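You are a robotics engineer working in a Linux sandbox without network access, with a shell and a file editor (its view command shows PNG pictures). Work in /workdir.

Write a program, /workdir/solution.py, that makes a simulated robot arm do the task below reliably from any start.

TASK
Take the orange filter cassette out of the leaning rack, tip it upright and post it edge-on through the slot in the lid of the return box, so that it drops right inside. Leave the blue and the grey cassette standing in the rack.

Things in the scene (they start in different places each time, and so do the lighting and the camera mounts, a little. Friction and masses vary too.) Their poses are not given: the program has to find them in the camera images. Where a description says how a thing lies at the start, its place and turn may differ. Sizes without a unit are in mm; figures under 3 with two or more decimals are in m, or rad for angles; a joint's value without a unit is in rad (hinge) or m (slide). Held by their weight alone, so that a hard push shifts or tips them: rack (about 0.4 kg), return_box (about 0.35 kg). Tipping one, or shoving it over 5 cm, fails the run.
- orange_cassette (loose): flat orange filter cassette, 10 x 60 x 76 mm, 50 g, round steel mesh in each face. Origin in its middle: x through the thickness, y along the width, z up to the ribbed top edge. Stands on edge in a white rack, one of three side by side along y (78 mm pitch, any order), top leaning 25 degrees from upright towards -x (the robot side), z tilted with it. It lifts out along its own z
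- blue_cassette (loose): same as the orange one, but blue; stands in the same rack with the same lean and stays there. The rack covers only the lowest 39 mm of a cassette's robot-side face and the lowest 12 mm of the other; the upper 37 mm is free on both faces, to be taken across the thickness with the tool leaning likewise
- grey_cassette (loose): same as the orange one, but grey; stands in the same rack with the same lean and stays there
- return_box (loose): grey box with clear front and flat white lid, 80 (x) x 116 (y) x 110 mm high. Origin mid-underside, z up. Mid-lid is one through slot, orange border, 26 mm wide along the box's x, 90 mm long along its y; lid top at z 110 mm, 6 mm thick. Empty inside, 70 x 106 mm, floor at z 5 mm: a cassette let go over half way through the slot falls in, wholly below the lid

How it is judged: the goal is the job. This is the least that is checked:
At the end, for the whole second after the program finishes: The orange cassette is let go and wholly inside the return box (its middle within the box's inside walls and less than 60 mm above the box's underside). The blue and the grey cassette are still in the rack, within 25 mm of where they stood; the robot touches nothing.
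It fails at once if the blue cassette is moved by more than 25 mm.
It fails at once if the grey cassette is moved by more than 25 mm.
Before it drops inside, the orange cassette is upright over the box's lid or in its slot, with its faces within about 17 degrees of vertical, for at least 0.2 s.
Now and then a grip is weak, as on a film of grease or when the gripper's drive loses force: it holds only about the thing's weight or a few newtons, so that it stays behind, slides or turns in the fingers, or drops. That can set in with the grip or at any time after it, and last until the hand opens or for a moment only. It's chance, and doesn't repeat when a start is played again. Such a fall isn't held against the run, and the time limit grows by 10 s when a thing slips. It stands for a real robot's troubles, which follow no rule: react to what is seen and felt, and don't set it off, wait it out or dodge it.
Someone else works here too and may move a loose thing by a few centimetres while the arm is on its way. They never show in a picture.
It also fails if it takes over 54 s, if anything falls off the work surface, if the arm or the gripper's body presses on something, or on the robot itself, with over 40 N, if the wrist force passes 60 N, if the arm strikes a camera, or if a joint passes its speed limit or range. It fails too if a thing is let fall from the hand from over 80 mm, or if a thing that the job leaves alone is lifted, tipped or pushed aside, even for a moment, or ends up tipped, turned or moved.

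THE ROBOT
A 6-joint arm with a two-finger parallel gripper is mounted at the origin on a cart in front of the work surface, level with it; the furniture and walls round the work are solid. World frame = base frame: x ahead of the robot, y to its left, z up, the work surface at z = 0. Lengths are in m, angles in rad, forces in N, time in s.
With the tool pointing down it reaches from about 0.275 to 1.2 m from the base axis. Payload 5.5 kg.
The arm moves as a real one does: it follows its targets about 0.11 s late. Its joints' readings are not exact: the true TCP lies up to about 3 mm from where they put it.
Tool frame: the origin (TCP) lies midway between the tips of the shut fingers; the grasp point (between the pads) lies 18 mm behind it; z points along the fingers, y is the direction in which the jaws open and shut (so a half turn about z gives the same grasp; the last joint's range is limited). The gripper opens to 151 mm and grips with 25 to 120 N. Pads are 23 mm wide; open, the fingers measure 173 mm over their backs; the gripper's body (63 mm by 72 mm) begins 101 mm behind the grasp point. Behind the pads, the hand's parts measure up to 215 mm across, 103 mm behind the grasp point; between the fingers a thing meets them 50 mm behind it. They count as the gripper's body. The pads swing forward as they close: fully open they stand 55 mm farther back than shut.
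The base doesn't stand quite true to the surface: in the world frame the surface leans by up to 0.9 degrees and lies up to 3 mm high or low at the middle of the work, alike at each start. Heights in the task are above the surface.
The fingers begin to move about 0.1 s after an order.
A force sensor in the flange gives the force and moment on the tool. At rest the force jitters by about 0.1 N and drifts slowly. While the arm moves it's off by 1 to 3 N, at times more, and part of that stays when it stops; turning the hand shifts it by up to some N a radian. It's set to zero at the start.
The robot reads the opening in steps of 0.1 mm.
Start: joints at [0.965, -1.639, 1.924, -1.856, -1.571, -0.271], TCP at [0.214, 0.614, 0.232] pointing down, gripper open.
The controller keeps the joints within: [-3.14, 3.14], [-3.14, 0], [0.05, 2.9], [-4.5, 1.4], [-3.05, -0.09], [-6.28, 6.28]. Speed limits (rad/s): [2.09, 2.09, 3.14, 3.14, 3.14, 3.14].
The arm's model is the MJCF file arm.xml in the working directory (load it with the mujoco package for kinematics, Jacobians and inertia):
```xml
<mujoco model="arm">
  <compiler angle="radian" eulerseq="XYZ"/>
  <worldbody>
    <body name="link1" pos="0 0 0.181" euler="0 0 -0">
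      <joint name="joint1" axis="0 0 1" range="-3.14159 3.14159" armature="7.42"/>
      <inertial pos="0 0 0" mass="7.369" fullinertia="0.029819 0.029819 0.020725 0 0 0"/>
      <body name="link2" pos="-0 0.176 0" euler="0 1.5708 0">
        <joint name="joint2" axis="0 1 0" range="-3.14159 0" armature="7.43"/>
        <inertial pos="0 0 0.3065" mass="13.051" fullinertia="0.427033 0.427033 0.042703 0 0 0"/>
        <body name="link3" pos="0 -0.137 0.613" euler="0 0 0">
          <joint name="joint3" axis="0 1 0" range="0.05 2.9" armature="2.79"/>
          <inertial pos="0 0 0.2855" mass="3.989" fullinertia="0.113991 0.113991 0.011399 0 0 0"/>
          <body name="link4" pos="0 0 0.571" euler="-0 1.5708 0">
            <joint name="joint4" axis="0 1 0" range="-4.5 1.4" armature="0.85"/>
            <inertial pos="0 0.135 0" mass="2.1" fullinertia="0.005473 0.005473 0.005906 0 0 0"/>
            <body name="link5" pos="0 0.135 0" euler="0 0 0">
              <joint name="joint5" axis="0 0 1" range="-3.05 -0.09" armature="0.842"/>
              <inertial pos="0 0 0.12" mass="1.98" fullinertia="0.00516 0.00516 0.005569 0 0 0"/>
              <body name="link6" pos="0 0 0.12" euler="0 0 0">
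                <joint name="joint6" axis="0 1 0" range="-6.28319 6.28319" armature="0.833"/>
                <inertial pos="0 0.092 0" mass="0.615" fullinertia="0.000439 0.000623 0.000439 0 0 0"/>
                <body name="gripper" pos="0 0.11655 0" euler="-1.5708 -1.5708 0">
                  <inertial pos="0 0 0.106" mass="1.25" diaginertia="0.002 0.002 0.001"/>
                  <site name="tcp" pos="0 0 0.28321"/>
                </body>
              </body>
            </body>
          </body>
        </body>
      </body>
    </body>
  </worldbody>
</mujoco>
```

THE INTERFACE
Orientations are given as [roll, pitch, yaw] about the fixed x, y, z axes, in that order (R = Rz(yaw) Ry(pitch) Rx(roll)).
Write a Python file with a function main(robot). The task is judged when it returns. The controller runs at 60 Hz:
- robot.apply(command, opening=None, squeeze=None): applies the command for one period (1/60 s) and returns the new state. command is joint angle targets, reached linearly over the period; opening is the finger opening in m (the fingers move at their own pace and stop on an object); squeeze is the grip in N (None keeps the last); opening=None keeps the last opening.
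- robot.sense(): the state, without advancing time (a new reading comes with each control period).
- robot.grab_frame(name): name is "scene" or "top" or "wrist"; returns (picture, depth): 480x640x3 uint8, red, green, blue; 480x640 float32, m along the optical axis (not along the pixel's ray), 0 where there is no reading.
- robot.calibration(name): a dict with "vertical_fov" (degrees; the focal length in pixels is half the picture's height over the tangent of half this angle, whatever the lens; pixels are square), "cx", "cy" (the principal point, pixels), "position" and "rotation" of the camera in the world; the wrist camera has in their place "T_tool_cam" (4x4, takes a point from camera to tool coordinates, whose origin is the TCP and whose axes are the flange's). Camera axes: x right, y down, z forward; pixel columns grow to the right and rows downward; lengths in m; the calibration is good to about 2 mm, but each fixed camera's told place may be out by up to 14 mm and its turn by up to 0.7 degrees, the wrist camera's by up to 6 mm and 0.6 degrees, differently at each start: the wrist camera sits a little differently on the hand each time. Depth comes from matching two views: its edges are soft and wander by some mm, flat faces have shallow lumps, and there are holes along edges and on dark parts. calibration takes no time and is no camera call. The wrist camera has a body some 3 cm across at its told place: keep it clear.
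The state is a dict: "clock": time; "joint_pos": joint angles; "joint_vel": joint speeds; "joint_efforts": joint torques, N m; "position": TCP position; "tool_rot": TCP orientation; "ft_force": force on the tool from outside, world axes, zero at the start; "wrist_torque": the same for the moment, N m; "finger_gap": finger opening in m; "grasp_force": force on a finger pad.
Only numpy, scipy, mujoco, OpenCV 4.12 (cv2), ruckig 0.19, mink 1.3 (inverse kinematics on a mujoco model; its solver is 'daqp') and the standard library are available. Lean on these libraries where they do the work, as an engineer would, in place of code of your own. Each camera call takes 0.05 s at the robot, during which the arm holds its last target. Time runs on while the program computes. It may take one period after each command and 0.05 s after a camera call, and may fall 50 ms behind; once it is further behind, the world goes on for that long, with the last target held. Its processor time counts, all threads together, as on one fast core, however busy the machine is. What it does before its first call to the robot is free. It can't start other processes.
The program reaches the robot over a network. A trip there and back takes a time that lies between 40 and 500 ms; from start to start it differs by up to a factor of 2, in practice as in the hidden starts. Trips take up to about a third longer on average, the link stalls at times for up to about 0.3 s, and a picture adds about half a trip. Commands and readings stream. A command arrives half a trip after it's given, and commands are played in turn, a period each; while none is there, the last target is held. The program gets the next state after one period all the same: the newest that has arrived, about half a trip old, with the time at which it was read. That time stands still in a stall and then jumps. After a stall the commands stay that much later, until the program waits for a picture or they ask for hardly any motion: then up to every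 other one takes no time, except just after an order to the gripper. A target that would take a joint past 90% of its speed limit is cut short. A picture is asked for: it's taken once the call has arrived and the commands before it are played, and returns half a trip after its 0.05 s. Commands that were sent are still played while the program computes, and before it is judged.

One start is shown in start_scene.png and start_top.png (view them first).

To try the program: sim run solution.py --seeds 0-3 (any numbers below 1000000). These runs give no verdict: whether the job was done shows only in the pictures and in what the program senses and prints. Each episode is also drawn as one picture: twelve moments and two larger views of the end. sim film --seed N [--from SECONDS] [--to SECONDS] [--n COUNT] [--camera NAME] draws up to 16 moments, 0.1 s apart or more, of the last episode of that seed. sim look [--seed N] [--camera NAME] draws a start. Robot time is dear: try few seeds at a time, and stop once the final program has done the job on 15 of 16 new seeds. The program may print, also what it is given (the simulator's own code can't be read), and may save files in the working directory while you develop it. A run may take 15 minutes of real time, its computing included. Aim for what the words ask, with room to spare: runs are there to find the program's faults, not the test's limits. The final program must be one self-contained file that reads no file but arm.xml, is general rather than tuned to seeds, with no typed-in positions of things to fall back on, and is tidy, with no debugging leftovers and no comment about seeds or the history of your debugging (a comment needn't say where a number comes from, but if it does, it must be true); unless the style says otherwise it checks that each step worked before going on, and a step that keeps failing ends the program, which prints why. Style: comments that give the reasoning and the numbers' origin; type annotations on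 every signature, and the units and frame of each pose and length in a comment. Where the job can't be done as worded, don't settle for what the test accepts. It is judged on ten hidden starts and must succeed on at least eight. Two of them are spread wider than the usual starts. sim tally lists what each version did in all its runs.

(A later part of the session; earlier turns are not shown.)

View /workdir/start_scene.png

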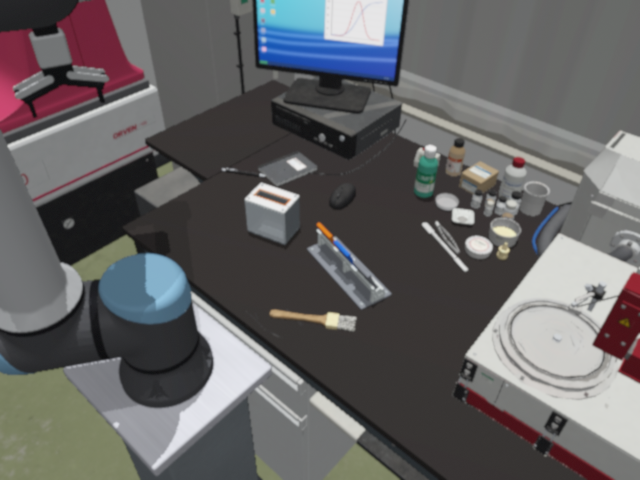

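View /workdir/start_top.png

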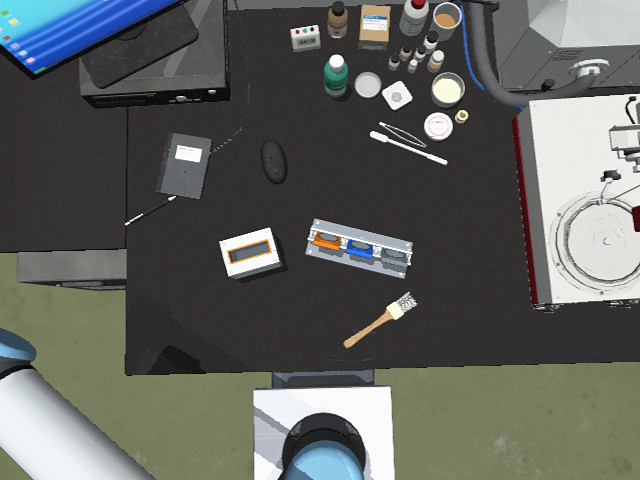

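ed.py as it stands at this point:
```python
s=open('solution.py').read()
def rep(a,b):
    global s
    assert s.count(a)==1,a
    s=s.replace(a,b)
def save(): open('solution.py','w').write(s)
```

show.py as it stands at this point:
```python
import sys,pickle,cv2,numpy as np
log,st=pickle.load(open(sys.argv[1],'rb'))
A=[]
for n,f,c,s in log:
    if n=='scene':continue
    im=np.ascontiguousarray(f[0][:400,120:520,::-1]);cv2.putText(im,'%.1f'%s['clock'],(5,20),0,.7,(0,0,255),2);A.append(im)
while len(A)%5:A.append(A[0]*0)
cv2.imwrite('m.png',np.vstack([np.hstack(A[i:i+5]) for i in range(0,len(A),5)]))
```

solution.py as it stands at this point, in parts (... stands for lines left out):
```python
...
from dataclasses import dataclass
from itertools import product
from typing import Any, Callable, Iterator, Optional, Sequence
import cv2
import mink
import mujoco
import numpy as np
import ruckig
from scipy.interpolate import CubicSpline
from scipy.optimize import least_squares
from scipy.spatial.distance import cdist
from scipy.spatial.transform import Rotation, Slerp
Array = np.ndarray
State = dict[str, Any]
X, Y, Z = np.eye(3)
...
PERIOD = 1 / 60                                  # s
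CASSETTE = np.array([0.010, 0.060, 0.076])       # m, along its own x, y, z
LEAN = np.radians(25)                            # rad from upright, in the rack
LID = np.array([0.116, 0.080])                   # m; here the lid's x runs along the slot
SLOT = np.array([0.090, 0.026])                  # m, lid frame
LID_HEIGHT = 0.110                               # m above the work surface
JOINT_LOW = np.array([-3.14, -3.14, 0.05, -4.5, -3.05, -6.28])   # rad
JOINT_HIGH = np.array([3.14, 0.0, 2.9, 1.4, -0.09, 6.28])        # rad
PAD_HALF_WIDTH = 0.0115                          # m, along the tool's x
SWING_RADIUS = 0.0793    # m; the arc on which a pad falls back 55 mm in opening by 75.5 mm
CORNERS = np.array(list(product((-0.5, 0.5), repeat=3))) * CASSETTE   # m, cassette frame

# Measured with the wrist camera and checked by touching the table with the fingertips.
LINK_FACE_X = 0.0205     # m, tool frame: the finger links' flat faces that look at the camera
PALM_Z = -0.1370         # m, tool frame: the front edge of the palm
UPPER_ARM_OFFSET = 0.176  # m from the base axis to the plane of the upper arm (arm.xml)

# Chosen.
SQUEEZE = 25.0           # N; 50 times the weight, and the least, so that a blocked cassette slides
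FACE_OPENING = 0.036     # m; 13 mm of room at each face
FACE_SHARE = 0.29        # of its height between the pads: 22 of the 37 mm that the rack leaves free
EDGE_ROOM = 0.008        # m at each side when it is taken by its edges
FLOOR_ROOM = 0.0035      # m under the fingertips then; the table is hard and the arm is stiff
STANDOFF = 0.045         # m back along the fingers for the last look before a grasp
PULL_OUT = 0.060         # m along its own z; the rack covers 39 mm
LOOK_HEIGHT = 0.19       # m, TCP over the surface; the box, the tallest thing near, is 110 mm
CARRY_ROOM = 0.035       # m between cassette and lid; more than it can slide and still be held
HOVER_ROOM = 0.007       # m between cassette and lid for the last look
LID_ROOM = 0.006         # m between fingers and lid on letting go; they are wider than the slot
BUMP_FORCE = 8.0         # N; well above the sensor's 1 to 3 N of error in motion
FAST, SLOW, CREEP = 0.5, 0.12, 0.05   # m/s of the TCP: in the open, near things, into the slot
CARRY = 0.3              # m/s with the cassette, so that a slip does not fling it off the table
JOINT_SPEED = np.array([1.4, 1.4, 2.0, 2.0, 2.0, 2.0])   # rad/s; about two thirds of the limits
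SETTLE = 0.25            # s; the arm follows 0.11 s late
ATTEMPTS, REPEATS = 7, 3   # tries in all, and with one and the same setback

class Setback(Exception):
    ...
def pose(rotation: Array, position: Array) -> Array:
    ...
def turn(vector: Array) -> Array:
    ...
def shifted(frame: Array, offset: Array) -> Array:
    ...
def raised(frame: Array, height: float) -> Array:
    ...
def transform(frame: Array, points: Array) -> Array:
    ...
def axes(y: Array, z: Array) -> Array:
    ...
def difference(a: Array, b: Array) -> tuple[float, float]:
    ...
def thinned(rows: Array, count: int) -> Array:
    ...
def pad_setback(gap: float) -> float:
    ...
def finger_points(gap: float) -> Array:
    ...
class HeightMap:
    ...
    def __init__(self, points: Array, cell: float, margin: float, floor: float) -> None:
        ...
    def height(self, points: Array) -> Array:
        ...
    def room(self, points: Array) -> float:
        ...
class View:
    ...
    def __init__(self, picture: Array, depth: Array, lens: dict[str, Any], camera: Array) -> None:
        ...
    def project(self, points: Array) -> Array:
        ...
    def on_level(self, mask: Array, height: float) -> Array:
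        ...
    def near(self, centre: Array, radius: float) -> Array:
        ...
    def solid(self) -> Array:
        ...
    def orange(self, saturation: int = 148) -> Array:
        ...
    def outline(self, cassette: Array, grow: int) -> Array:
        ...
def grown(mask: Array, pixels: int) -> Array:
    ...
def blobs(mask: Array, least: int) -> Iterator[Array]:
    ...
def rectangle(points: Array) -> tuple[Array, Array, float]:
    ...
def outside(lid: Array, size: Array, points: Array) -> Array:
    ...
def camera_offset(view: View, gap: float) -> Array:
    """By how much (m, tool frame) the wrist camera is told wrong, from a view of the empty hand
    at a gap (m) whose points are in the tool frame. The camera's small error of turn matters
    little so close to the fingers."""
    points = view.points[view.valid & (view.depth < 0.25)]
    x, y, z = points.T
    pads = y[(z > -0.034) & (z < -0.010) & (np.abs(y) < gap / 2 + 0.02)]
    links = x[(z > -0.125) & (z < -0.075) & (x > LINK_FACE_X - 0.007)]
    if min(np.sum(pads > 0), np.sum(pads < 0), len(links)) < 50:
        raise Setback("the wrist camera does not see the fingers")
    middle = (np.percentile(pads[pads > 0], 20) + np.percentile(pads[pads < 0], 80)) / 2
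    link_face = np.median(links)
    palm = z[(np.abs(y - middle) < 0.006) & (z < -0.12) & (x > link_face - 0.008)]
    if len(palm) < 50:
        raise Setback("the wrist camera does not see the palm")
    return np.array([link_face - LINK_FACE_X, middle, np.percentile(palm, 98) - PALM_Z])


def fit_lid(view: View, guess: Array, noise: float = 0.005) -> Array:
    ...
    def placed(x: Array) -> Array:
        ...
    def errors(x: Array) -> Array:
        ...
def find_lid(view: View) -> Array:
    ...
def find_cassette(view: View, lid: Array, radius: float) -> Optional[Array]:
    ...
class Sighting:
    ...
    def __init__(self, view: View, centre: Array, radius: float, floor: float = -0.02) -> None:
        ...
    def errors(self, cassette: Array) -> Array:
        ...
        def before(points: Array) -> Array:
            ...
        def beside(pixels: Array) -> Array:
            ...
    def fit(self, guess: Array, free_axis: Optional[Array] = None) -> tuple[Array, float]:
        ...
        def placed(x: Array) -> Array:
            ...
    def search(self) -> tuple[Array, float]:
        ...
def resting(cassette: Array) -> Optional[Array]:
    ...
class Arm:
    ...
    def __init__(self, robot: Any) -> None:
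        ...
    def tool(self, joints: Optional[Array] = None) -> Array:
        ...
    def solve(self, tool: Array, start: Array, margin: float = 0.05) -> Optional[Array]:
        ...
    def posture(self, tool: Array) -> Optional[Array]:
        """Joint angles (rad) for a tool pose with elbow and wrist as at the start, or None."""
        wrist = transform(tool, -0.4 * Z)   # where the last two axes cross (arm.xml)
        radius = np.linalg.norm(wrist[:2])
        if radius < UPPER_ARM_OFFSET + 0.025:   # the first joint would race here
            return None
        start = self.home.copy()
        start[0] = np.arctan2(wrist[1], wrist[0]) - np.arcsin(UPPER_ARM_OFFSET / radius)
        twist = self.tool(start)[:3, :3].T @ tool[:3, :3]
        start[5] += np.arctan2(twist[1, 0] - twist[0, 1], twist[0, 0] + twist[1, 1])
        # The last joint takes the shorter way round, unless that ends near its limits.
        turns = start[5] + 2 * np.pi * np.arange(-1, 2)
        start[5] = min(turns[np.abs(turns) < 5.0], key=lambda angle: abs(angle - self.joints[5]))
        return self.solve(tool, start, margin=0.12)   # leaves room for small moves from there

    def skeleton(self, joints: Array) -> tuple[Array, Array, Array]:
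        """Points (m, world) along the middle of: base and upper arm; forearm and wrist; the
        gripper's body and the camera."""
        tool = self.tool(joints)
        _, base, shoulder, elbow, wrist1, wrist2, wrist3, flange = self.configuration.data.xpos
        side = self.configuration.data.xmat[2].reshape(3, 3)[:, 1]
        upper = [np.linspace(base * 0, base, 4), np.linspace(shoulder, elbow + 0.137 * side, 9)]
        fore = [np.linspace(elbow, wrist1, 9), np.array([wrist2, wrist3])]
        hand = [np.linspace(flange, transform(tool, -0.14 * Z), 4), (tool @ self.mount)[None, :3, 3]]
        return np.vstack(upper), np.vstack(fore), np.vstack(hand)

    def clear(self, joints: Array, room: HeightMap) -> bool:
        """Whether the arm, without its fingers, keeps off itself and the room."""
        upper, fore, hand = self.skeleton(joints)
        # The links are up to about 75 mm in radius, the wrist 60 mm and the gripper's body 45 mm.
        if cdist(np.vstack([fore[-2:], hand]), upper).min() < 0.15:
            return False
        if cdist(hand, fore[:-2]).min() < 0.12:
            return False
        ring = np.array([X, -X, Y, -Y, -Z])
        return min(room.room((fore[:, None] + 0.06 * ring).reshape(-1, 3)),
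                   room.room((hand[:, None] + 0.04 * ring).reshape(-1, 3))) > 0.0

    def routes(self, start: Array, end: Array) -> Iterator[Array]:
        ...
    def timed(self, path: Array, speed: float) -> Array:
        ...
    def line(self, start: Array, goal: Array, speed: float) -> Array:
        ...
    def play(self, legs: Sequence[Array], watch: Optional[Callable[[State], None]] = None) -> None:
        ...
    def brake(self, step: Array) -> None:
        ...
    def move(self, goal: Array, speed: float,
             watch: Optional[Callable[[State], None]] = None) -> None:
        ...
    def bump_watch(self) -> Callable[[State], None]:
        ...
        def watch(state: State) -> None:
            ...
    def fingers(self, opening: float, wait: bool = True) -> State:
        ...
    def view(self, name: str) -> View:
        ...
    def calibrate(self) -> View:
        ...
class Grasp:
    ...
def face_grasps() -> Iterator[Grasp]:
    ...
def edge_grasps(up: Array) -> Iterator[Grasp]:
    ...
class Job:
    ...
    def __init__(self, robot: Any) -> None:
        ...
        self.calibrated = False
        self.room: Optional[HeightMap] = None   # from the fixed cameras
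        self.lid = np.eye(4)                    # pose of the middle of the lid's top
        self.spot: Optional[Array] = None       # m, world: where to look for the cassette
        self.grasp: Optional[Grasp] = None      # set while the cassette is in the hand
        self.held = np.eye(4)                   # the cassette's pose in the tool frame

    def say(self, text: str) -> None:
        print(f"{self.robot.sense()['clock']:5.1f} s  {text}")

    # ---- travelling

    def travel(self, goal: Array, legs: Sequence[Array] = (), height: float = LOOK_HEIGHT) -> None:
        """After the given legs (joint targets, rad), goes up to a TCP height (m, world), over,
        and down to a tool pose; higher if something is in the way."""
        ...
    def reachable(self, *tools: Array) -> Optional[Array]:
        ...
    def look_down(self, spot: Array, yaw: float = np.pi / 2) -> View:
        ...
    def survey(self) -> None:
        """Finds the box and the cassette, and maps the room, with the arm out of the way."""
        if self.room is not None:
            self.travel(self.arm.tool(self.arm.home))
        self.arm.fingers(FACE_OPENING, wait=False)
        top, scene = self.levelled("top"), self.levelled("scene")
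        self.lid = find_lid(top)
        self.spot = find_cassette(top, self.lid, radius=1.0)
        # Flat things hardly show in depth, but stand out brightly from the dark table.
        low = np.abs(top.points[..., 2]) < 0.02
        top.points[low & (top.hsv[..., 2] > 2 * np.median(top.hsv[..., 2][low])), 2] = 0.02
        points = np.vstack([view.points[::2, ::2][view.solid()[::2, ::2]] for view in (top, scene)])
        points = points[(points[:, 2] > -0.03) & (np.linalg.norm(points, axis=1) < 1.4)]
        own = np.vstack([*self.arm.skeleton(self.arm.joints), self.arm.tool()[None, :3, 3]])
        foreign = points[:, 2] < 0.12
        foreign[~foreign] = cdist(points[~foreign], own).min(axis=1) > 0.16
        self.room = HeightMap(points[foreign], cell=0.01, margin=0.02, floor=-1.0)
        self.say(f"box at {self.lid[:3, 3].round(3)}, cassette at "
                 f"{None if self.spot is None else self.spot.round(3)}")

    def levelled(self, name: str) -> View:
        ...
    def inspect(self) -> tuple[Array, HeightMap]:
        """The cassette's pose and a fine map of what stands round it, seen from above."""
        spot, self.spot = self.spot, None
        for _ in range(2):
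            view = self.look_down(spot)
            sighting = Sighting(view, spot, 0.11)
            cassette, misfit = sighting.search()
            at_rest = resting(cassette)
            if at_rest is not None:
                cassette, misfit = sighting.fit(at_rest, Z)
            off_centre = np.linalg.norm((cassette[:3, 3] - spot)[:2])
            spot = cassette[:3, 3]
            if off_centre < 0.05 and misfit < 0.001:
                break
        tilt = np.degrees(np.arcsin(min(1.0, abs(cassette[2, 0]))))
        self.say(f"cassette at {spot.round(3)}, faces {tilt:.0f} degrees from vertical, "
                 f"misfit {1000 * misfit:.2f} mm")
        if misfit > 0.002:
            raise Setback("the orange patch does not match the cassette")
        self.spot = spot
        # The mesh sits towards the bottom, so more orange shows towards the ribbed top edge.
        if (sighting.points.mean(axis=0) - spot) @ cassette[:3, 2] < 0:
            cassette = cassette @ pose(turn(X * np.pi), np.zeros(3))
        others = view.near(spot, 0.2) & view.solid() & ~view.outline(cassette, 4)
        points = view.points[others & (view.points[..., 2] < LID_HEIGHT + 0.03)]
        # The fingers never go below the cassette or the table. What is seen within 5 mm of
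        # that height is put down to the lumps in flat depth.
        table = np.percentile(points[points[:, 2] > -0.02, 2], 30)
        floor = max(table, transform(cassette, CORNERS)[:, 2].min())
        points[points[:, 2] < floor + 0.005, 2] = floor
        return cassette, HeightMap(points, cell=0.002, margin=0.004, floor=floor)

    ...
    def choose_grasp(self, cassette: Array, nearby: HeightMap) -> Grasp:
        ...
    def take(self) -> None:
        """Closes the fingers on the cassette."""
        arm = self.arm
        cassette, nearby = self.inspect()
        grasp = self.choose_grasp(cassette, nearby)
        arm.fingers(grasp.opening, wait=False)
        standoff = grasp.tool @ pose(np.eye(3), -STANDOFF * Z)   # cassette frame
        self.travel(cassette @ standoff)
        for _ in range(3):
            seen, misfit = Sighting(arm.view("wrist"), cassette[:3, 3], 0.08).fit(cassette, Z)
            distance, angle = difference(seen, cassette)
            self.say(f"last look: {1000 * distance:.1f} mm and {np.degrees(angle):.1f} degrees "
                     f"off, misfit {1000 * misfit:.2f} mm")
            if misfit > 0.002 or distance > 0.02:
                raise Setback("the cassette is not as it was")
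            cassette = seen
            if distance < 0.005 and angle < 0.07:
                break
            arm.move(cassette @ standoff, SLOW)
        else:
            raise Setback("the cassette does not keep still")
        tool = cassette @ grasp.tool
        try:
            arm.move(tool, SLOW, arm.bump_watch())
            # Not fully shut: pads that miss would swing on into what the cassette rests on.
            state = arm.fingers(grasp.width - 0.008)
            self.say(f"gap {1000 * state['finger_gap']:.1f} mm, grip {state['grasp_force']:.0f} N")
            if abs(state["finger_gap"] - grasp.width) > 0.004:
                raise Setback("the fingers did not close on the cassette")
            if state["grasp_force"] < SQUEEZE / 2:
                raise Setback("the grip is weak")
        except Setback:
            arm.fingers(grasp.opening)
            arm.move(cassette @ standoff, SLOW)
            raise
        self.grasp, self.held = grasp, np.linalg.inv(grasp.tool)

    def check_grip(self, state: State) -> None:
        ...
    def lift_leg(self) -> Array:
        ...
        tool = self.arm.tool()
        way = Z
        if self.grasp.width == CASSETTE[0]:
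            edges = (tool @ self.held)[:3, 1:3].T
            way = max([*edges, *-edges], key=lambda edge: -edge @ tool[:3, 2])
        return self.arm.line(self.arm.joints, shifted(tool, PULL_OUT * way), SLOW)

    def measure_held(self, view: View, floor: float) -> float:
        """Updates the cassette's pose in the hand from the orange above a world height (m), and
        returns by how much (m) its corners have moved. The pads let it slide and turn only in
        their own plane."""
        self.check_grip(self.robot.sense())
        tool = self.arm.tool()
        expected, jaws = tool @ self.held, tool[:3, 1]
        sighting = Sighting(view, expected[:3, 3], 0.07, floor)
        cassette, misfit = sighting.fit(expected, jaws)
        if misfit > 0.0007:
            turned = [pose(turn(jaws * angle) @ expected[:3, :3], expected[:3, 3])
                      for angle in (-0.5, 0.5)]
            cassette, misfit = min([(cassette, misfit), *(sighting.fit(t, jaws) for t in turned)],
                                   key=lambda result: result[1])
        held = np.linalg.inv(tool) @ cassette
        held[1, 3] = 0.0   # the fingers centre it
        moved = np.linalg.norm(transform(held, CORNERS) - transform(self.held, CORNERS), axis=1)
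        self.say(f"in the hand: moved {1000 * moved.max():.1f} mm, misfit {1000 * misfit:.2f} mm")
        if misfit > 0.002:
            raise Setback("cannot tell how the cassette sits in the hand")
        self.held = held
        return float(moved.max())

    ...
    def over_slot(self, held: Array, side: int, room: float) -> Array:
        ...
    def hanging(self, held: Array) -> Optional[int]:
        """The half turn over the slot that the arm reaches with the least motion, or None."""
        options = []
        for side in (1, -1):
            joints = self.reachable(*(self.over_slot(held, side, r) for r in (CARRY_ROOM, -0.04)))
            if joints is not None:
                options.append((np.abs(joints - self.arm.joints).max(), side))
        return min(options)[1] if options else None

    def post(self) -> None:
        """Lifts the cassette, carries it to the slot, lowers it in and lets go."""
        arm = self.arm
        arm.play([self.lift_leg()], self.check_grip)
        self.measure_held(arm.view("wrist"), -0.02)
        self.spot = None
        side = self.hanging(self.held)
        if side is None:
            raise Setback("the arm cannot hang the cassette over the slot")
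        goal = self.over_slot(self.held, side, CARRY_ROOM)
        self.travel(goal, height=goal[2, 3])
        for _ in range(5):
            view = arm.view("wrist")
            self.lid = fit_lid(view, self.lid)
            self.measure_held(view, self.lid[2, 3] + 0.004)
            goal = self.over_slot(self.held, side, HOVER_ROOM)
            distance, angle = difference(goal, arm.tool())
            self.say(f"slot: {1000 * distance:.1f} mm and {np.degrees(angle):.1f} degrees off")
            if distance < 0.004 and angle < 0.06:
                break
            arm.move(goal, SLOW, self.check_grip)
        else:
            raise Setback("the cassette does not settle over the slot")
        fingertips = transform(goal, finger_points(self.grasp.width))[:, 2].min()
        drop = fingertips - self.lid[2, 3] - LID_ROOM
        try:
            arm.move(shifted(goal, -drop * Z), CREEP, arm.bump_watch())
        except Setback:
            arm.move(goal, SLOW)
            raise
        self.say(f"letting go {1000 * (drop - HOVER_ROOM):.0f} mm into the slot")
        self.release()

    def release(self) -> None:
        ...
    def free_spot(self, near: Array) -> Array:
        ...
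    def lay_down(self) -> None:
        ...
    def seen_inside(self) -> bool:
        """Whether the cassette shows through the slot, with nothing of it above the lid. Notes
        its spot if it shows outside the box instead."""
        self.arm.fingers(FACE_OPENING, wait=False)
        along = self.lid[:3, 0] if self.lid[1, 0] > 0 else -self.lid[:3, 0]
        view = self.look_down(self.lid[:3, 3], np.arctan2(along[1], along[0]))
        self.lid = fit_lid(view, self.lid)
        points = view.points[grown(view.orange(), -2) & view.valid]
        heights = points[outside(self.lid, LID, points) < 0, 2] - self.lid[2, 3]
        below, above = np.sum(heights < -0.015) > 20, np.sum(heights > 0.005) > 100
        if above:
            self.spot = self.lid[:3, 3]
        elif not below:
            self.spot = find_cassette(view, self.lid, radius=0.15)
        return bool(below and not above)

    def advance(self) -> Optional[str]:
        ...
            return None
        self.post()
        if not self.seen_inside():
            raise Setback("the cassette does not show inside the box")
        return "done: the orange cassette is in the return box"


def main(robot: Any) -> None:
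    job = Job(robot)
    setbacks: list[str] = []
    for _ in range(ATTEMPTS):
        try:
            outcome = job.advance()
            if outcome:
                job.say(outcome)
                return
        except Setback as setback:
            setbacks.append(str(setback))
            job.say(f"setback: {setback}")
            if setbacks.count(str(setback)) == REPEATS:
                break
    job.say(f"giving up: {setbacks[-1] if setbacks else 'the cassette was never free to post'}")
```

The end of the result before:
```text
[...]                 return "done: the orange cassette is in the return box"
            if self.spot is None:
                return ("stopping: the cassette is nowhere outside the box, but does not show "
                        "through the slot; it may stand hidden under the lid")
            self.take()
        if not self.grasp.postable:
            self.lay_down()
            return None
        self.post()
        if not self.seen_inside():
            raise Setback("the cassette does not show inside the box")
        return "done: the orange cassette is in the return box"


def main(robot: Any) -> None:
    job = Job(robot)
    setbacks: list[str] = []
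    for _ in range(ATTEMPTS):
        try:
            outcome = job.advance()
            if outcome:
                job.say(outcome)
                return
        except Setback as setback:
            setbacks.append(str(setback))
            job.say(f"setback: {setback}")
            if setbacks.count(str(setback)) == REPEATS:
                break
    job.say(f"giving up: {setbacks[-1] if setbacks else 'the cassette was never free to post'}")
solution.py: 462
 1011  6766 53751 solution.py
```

```bash
cd /workdir; python - <<'E'
from ed import *
rep("UPPER_ARM_OFFSET = 0.176  # m from the base axis to the plane of the upper arm (arm.xml)\n","")
rep("# Measured with the wrist camera and checked by touching the table with the fingertips.\n","""# From arm.xml.
UPPER_ARM_OFFSET = 0.176   # m from the base axis to the plane of the upper arm
FOREARM_OFFSET = 0.137     # m back from that plane to the plane of the forearm
WRIST_TO_TCP = 0.400       # m from where the last two axes cross

# Measured with the wrist camera, then trimmed by 1 mm after touching the table with the fingertips.
""")
rep("transform(tool, -0.4 * Z)   # where the last two axes cross (arm.xml)","transform(tool, -WRIST_TO_TCP * Z)   # m, world")
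rep('''        upper = [np.linspace(base * 0, base, 4), np.linspace(shoulder, elbow + 0.137 * side, 9)]
''','''        upper = [np.linspace(0, base, 4), np.linspace(shoulder, elbow + FOREARM_OFFSET * side, 9)]
''')
rep('''        hand = [np.linspace(flange, transform(tool, -0.14 * Z), 4), (tool @ self.mount)[None, :3, 3]]
''','''        hand = [np.linspace(flange, transform(tool, PALM_Z * Z), 4), (tool @ self.mount)[:3, 3]]
''')
rep("        # The links are up to about 75 mm in radius, the wrist 60 mm and the gripper's body 45 mm.\n","        # arm.xml has no shapes. The radii are taken as 75 mm for the upper arm, 60 mm for forearm\n        # and wrist and 40 mm for the gripper's body; the distances (m) add some room to their sums.\n")
rep('''    def measure_held(self, view: View, floor: float) -> float:
        """Updates the cassette's pose in the hand from the orange above a world height (m), and
        returns by how much (m) its corners have moved. The pads let it slide and turn only in
        their own plane."""''','''    def measure_held(self, view: View, floor: float) -> None:
        """Updates the cassette's pose in the hand from the orange above a world height (m).
        The pads let it slide and turn only in their own plane."""''')
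rep("        self.held = held\n        return float(moved.max())\n","        self.held = held\n")
rep("        if misfit > 0.0007:\n            turned","        if misfit > GOOD_FIT:   # it may have turned a long way\n            turned")
rep("off_centre < 0.05 and misfit < 0.001:","off_centre < 0.05 and misfit < GOOD_FIT:   # else the hand may hide a part")
import ed
ed.s=ed.s.replace("misfit > 0.002","misfit > BAD_FIT")
rep("BUMP_FORCE =","GOOD_FIT, BAD_FIT = 0.0007, 0.002   # m of mean misfit; a right pose gives 0.1 to 0.4 mm\nBUMP_FORCE =")
rep("for r in (CARRY_ROOM, -0.04)","for r in (CARRY_ROOM, -0.05)")
rep('''            if distance < 0.005 and angle < 0.07:
''','''            if distance < 0.005 and angle < 0.07:   # small enough to make up on the way in
''')
rep('''            if distance < 0.004 and angle < 0.06:
''','''            # Half of the 8 mm that the slot leaves at each face; the way down makes up the rest.
            if distance < 0.004 and angle < 0.06:
''')
rep('''        fingertips = transform(goal, finger_points(self.grasp.width))[:, 2].min()
''','''        fingertips = transform(goal, finger_points(self.grasp.width))[:, 2].min()   # m, world z
''')
rep('''        own = np.vstack(''','''        # The arm is no obstacle to itself: what is high up and within 160 mm of it is left out.
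        own = np.vstack(''')
rep('''        heights = points[outside(self.lid, LID, points) < 0, 2] - self.lid[2, 3]
''','''        heights = points[outside(self.lid, LID, points) < 0, 2] - self.lid[2, 3]   # m over the lid
        # Standing on the floor of the box, the cassette ends 29 mm under the lid's top.
''')
rep('''    def say(self, text: str) -> None:
''','''    def say(self, text: str) -> None:
        """Prints a line with the robot's time."""
''')
rep('''def main(robot: Any) -> None:
''','''def main(robot: Any) -> None:
    """Does the job, starting afresh from the state of things after each setback."""
''')
rep('''        standoff = grasp.tool @ pose(np.eye(3), -STANDOFF * Z)   # cassette frame''','''        standoff = grasp.tool @ pose(np.eye(3), -STANDOFF * Z)   # tool pose, cassette frame''')
rep('''    x, y, z = points.T
''','''    x, y, z = points.T
    # The pads' inner faces give y, the links' flat faces x and the palm's front edge z.
''')
save()
E
awk 'length>100{print FILENAME": "FNR}' solution.py; python plan_test.py | tail -1; sim run solution.py --seeds 100-107
```

```text
Counter({('rack', True, -1): 147, ('flat', True, 4): 109, ('flat', True, 6): 21, ('flat', True, 5): 18, ('rack', True, 0): 3, ('flat', True, 7): 1, ('flat', False, 19): 1}) [np.float64(0.6698024631932228), np.float64(4.493183928119393), 0.049962450000002434]
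seed 100: ran (19.01 s, 0.18 s of it while the program computed)
  peaks (forces smoothed over 0.04 s; joint_speed as a share of its limit): {'wrist_N': 5.88, 'joint_speed': 0.5}
  printed:
      0.7 s  box at [0.426 0.32  0.105], cassette at [ 0.47  -0.193  0.075]
    wrist camera corrected by [ 3.8 -0.3  0.9] mm
      4.3 s  cassette at [ 0.484 -0.176  0.057], faces 25 degrees from vertical, misfit 0.12 mm
      6.3 s  last look: 2.9 mm and 1.1 degrees off, misfit 0.25 mm
      7.8 s  gap 8.5 mm, grip 25 N
      9.2 s  in the hand: moved 0.4 mm, misfit 0.23 mm
     12.6 s  in the hand: moved 0.2 mm, misfit 0.18 mm
     12.6 s  slot: 28.5 mm and 0.6 degrees off
     13.7 s  in the hand: moved 0.9 mm, misfit 0.20 mm
     13.7 s  slot: 1.7 mm and 0.5 degrees off
     15.3 s  letting go 48 mm into the slot
     17.6 s  done: the orange cassette is in the return box
seed 101: ran (18.33 s, 0.2 s of it while the program computed)
  peaks (forces smoothed over 0.04 s; joint_speed as a share of its limit): {'wrist_N': 6.63, 'joint_speed': 0.36}
  printed:
      0.6 s  box at [0.476 0.114 0.108], cassette at [ 0.557 -0.302  0.07 ]
    wrist camera corrected by [ 2.9 -1.   1.7] mm
      4.4 s  cassette at [ 0.562 -0.299  0.055], faces 25 degrees from vertical, misfit 0.11 mm
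      6.2 s  last look: 1.2 mm and 1.7 degrees off, misfit 0.30 mm
      7.7 s  gap 8.5 mm, grip 25 N
      9.2 s  in the hand: moved 1.0 mm, misfit 0.23 mm
     12.2 s  in the hand: moved 0.4 mm, misfit 0.25 mm
     12.2 s  slot: 25.3 mm and 1.8 degrees off
     13.2 s  in the hand: moved 0.2 mm, misfit 0.23 mm
     13.2 s  slot: 0.7 mm and 1.4 degrees off
     14.8 s  letting go 48 mm into the slot
     17.0 s  done: the orange cassette is in the return box
seed 102: ran (19.01 s, 0.19 s of it while the program computed)
  peaks (forces smoothed over 0.04 s; joint_speed as a share of its limit): {'wrist_N': 5.89, 'joint_speed': 0.46}; upsets: ['return_box was moved 26 mm at 2.4 s']
  printed:
      0.8 s  box at [0.588 0.175 0.11 ], cassette at [ 0.511 -0.267  0.073]
    wrist camera corrected by [-1.9  0.5 -3.7] mm
      4.4 s  cassette at [ 0.504 -0.283  0.056], faces 25 degrees from vertical, misfit 0.13 mm
      6.3 s  last look: 2.0 mm and 0.7 degrees off, misfit 0.21 mm
      7.9 s  gap 8.5 mm, grip 26 N
      9.3 s  in the hand: moved 0.9 mm, misfit 0.22 mm
     12.5 s  in the hand: moved 0.2 mm, misfit 0.22 mm
     12.5 s  slot: 42.4 mm and 1.3 degrees off
     13.8 s  in the hand: moved 0.1 mm, misfit 0.28 mm
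     13.8 s  slot: 0.8 mm and 0.1 degrees off
     15.3 s  letting go 49 mm into the slot
     17.6 s  done: the orange cassette is in the return box
seed 103: ran (17.5 s, 0.25 s of it while the program computed)
  peaks (forces smoothed over 0.04 s; joint_speed as a share of its limit): {'wrist_N': 3.78, 'joint_speed': 0.37}; upsets: ['return_box was moved 18 mm at 2.3 s']
  printed:
      0.5 s  box at [0.564 0.186 0.109], cassette at [ 0.599 -0.182  0.074]
    wrist camera corrected by [ 2.8 -3.1 -0.6] mm
      3.9 s  cassette at [ 0.606 -0.213  0.056], faces 25 degrees from vertical, misfit 0.11 mm
      5.9 s  last look: 1.6 mm and 0.9 degrees off, misfit 0.20 mm
      7.3 s  gap 8.5 mm, grip 26 N
      8.6 s  in the hand: moved 1.2 mm, misfit 0.21 mm
     11.3 s  in the hand: moved 0.3 mm, misfit 0.22 mm
     11.3 s  slot: 48.4 mm and 0.5 degrees off
     12.4 s  in the hand: moved 1.0 mm, misfit 0.20 mm
     12.4 s  slot: 1.0 mm and 0.4 degrees off
     14.0 s  letting go 48 mm into the slot
     16.1 s  done: the orange cassette is in the return box
seed 104: ran (18.07 s, 0.19 s of it while the program computed)
  peaks (forces smoothed over 0.04 s; joint_speed as a share of its limit): {'wrist_N': 6.25, 'joint_speed': 0.39}
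  printed:
      0.6 s  box at [0.454 0.244 0.107], cassette at [ 0.538 -0.197  0.072]
    wrist camera corrected by [3.1 0.7 1.2] mm
      4.0 s  cassette at [ 0.558 -0.216  0.057], faces 25 degrees from vertical, misfit 0.11 mm
      5.9 s  last look: 2.0 mm and 1.1 degrees off, misfit 0.19 mm
      7.5 s  gap 8.5 mm, grip 25 N
      8.8 s  in the hand: moved 0.6 mm, misfit 0.20 mm
     11.9 s  in the hand: moved 0.5 mm, misfit 0.18 mm
     11.9 s  slot: 28.1 mm and 2.6 degrees off
     12.9 s  in the hand: moved 0.3 mm, misfit 0.14 mm
     12.9 s  slot: 0.7 mm and 0.2 degrees off
     14.5 s  letting go 48 mm into the slot
     16.7 s  done: the orange cassette is in the return box
seed 105: ran (24.68 s, 0.13 s of it while the program computed)
  peaks (forces smoothed over 0.04 s; joint_speed as a share of its limit): {'wrist_N': 5.7, 'joint_speed': 0.39}; upsets: ['return_box was moved 29 mm at 17.6 s']
  printed:
      0.7 s  box at [0.472 0.265 0.11 ], cassette at [ 0.593 -0.159  0.073]
    wrist camera corrected by [-0.7 -5.5  1.9] mm
      4.1 s  cassette at [ 0.591 -0.179  0.056], faces 25 degrees from vertical, misfit 0.15 mm
      6.1 s  last look: 0.6 mm and 0.3 degrees off, misfit 0.30 mm
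      7.7 s  gap 8.5 mm, grip 25 N
      8.4 s  setback: the cassette slipped out of the fingers
     10.3 s  cassette at [ 0.59  -0.18   0.056], faces 25 degrees from vertical, misfit 0.11 mm
     12.3 s  last look: 0.7 mm and 0.1 degrees off, misfit 0.37 mm
     13.8 s  gap 8.5 mm, grip 25 N
     15.2 s  in the hand: moved 1.0 mm, misfit 0.23 mm
     18.3 s  in the hand: moved 0.8 mm, misfit 0.27 mm
     18.3 s  slot: 26.6 mm and 1.7 degrees off
     19.4 s  in the hand: moved 0.3 mm, misfit 0.25 mm
     19.4 s  slot: 0.7 mm and 0.3 degrees off
     20.9 s  letting go 48 mm into the slot
     23.3 s  done: the orange cassette is in the return box
seed 106: ran (25.29 s, 0.29 s of it while the program computed)
  peaks (forces smoothed over 0.04 s; joint_speed as a share of its limit): {'wrist_N': 6.84, 'joint_speed': 0.63}
  printed:
      0.7 s  box at [0.577 0.131 0.106], cassette at [ 0.544 -0.146  0.077]
    wrist camera corrected by [-0.1 -0.9  1.9] mm
      4.2 s  cassette at [ 0.553 -0.135  0.056], faces 25 degrees from vertical, misfit 0.09 mm
      6.3 s  last look: 1.8 mm and 2.5 degrees off, misfit 0.20 mm
      7.8 s  gap 8.5 mm, grip 25 N
      9.2 s  in the hand: moved 0.2 mm, misfit 0.18 mm
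     11.8 s  in the hand: moved 0.6 mm, misfit 0.20 mm
     11.8 s  slot: 25.1 mm and 0.3 degrees off
     12.9 s  in the hand: moved 0.3 mm, misfit 0.17 mm
     12.9 s  slot: 1.0 mm and 0.4 degrees off
     14.4 s  letting go 48 mm into the slot
     18.2 s  setback: the cassette does not show inside the box
     21.3 s  box at [0.578 0.131 0.105], cassette at None
     23.9 s  done: the orange cassette is in the return box
seed 107: ran (17.62 s, 0.13 s of it while the program computed)
  peaks (forces smoothed over 0.04 s; joint_speed as a share of its limit): {'wrist_N': 5.38, 'joint_speed': 0.49}
  printed:
      0.6 s  box at [0.393 0.174 0.104], cassette at [ 0.456 -0.17   0.08 ]
    wrist camera corrected by [ 0.2 -1.8 -1.8] mm
      4.1 s  cassette at [ 0.464 -0.159  0.057], faces 25 degrees from vertical, misfit 0.13 mm
      6.0 s  last look: 1.5 mm and 0.6 degrees off, misfit 0.26 mm
      7.5 s  gap 8.5 mm, grip 25 N
      8.9 s  in the hand: moved 1.0 mm, misfit 0.22 mm
     11.6 s  in the hand: moved 0.2 mm, misfit 0.24 mm
     11.6 s  slot: 24.2 mm and 0.1 degrees off
     12.6 s  in the hand: moved 0.7 mm, misfit 0.23 mm
     12.6 s  slot: 1.2 mm and 0.4 degrees off
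     14.1 s  letting go 48 mm into the slot
     16.2 s  done: the orange cassette is in the return box
seed 100 drawn, picture: /workdir/pics/film_27_100.png
seed 101 drawn, picture: /workdir/pics/film_27_101.png
seed 102 drawn, picture: /workdir/pics/film_27_102.png
seed 103 drawn, picture: /workdir/pics/film_27_103.png
seed 104 drawn, picture: /workdir/pics/film_27_104.png
seed 105 drawn, picture: /workdir/pics/film_27_105.png
seed 106 drawn, picture: /workdir/pics/film_27_106.png
seed 107 drawn, picture: /workdir/pics/film_27_107.png
8 run
```

```bash
cd /workdir; cat > ends.py <<'E'
import cv2,numpy as np,sys
A=[]
for f in sys.argv[1:]:
    im=cv2.imread(f)[675:];a=np.hstack([im[30:260,200:400],im[130:360,700:1100]]);cv2.putText(a,f[-7:-4],(5,20),0,.7,(0,0,255),2);A.append(a)
while len(A)%3:A.append(A[0]*0)
cv2.imwrite('m.png',np.vstack([np.hstack(A[i:i+3]) for i in range(0,len(A),3)]))
E
python ends.py pics/film_27_10*.png
```

View /workdir/m.png

View /workdir/pics/film_27_106.png

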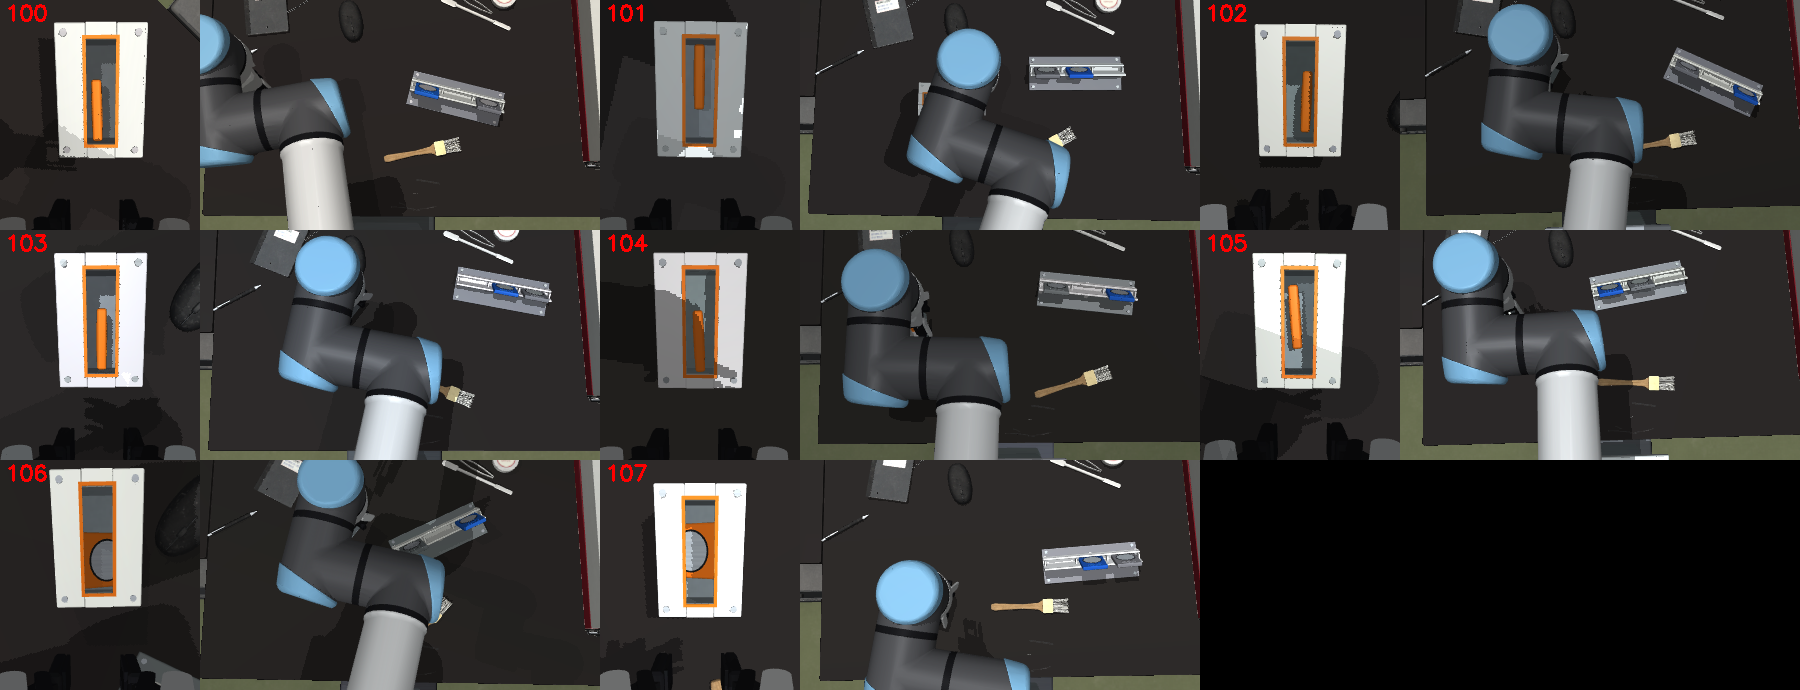

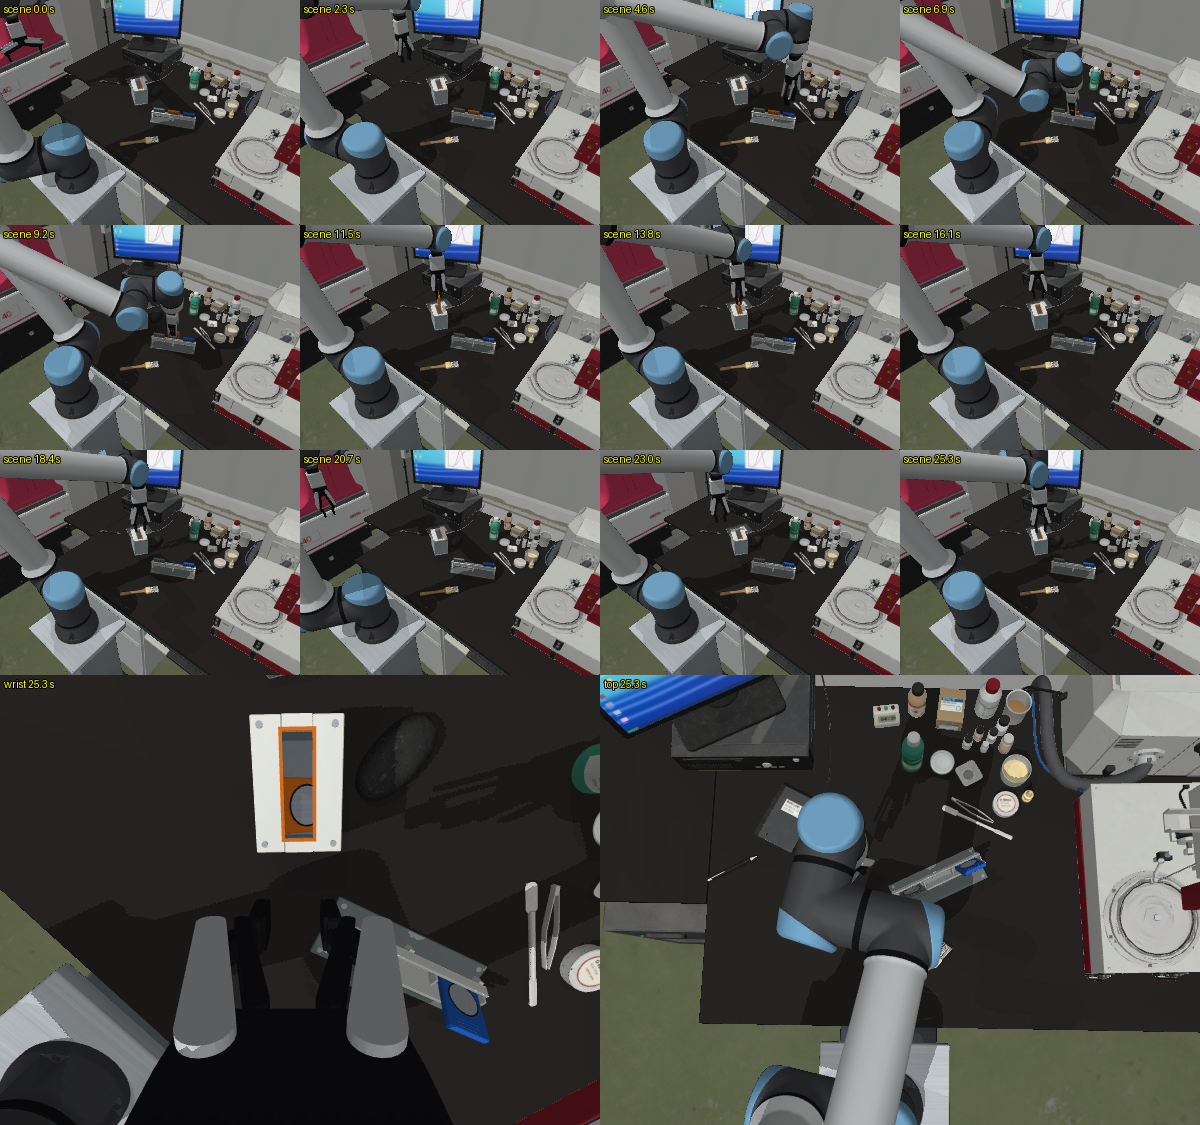

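```bash
cd /workdir; cat solution.py tail_rec.py > dev.py; sim run dev.py --seeds 106 | tail -9; f=$(ls -t d/r_*|head -1); python show.py $f; python - $f <<'E'
import pickle,sys,numpy as np
from solution import *
l,st=pickle.load(open(sys.argv[1],'rb'))
for n,f,c,s in l[2:]:
    if n!='wrist':continue
    v=View(*f,c,pose(Rotation.from_euler('xyz',s['tool_rot']).as_matrix(),s['position'])@c['T_tool_cam'])
    m=cv2.inRange(v.hsv,(0,130,15),(33,255,255))>0;m=grown(m,-2)&(v.points[...,2]<.095)
    print(round(s['clock'],1),m.sum(),(m&v.valid).sum(),(m&v.orange()).sum(),np.percentile(v.hsv[m],[2,50,98],axis=0).T.tolist() if m.any() else '')
E
```

View /workdir/m.png

```text
     12.8 s  in the hand: moved 0.2 mm, misfit 0.18 mm
     12.8 s  slot: 1.1 mm and 0.5 degrees off
     14.3 s  letting go 48 mm into the slot
     18.1 s  setback: the cassette does not show inside the box
     21.2 s  box at [0.579 0.132 0.105], cassette at None
     23.8 s  done: the orange cassette is in the return box
    d/r_6608.pkl
seed 106 drawn, picture: /workdir/pics/film_28_106.png
1 run
4.1 1099 1099 1099 [[11.0, 13.0, 14.0], [191.0, 208.0, 223.0], [198.0, 223.0, 239.0]]
6.3 752 752 752 [[11.0, 12.0, 18.0], [177.0, 200.0, 207.98000000000002], [161.0, 222.0, 254.0]]
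9.2 17 17 17 [[5.32, 11.0, 12.0], [180.0, 183.0, 185.68], [162.32, 165.0, 177.36]]
11.7 0 0 0 
12.8 0 0 0 
18.1 351 351 9 [[9.0, 10.0, 12.0], [133.0, 138.0, 148.0], [192.0, 196.0, 229.0]]
23.8 451 451 244 [[9.0, 10.0, 12.0], [140.0, 149.0, 159.0], [190.0, 194.0, 225.0]]
```

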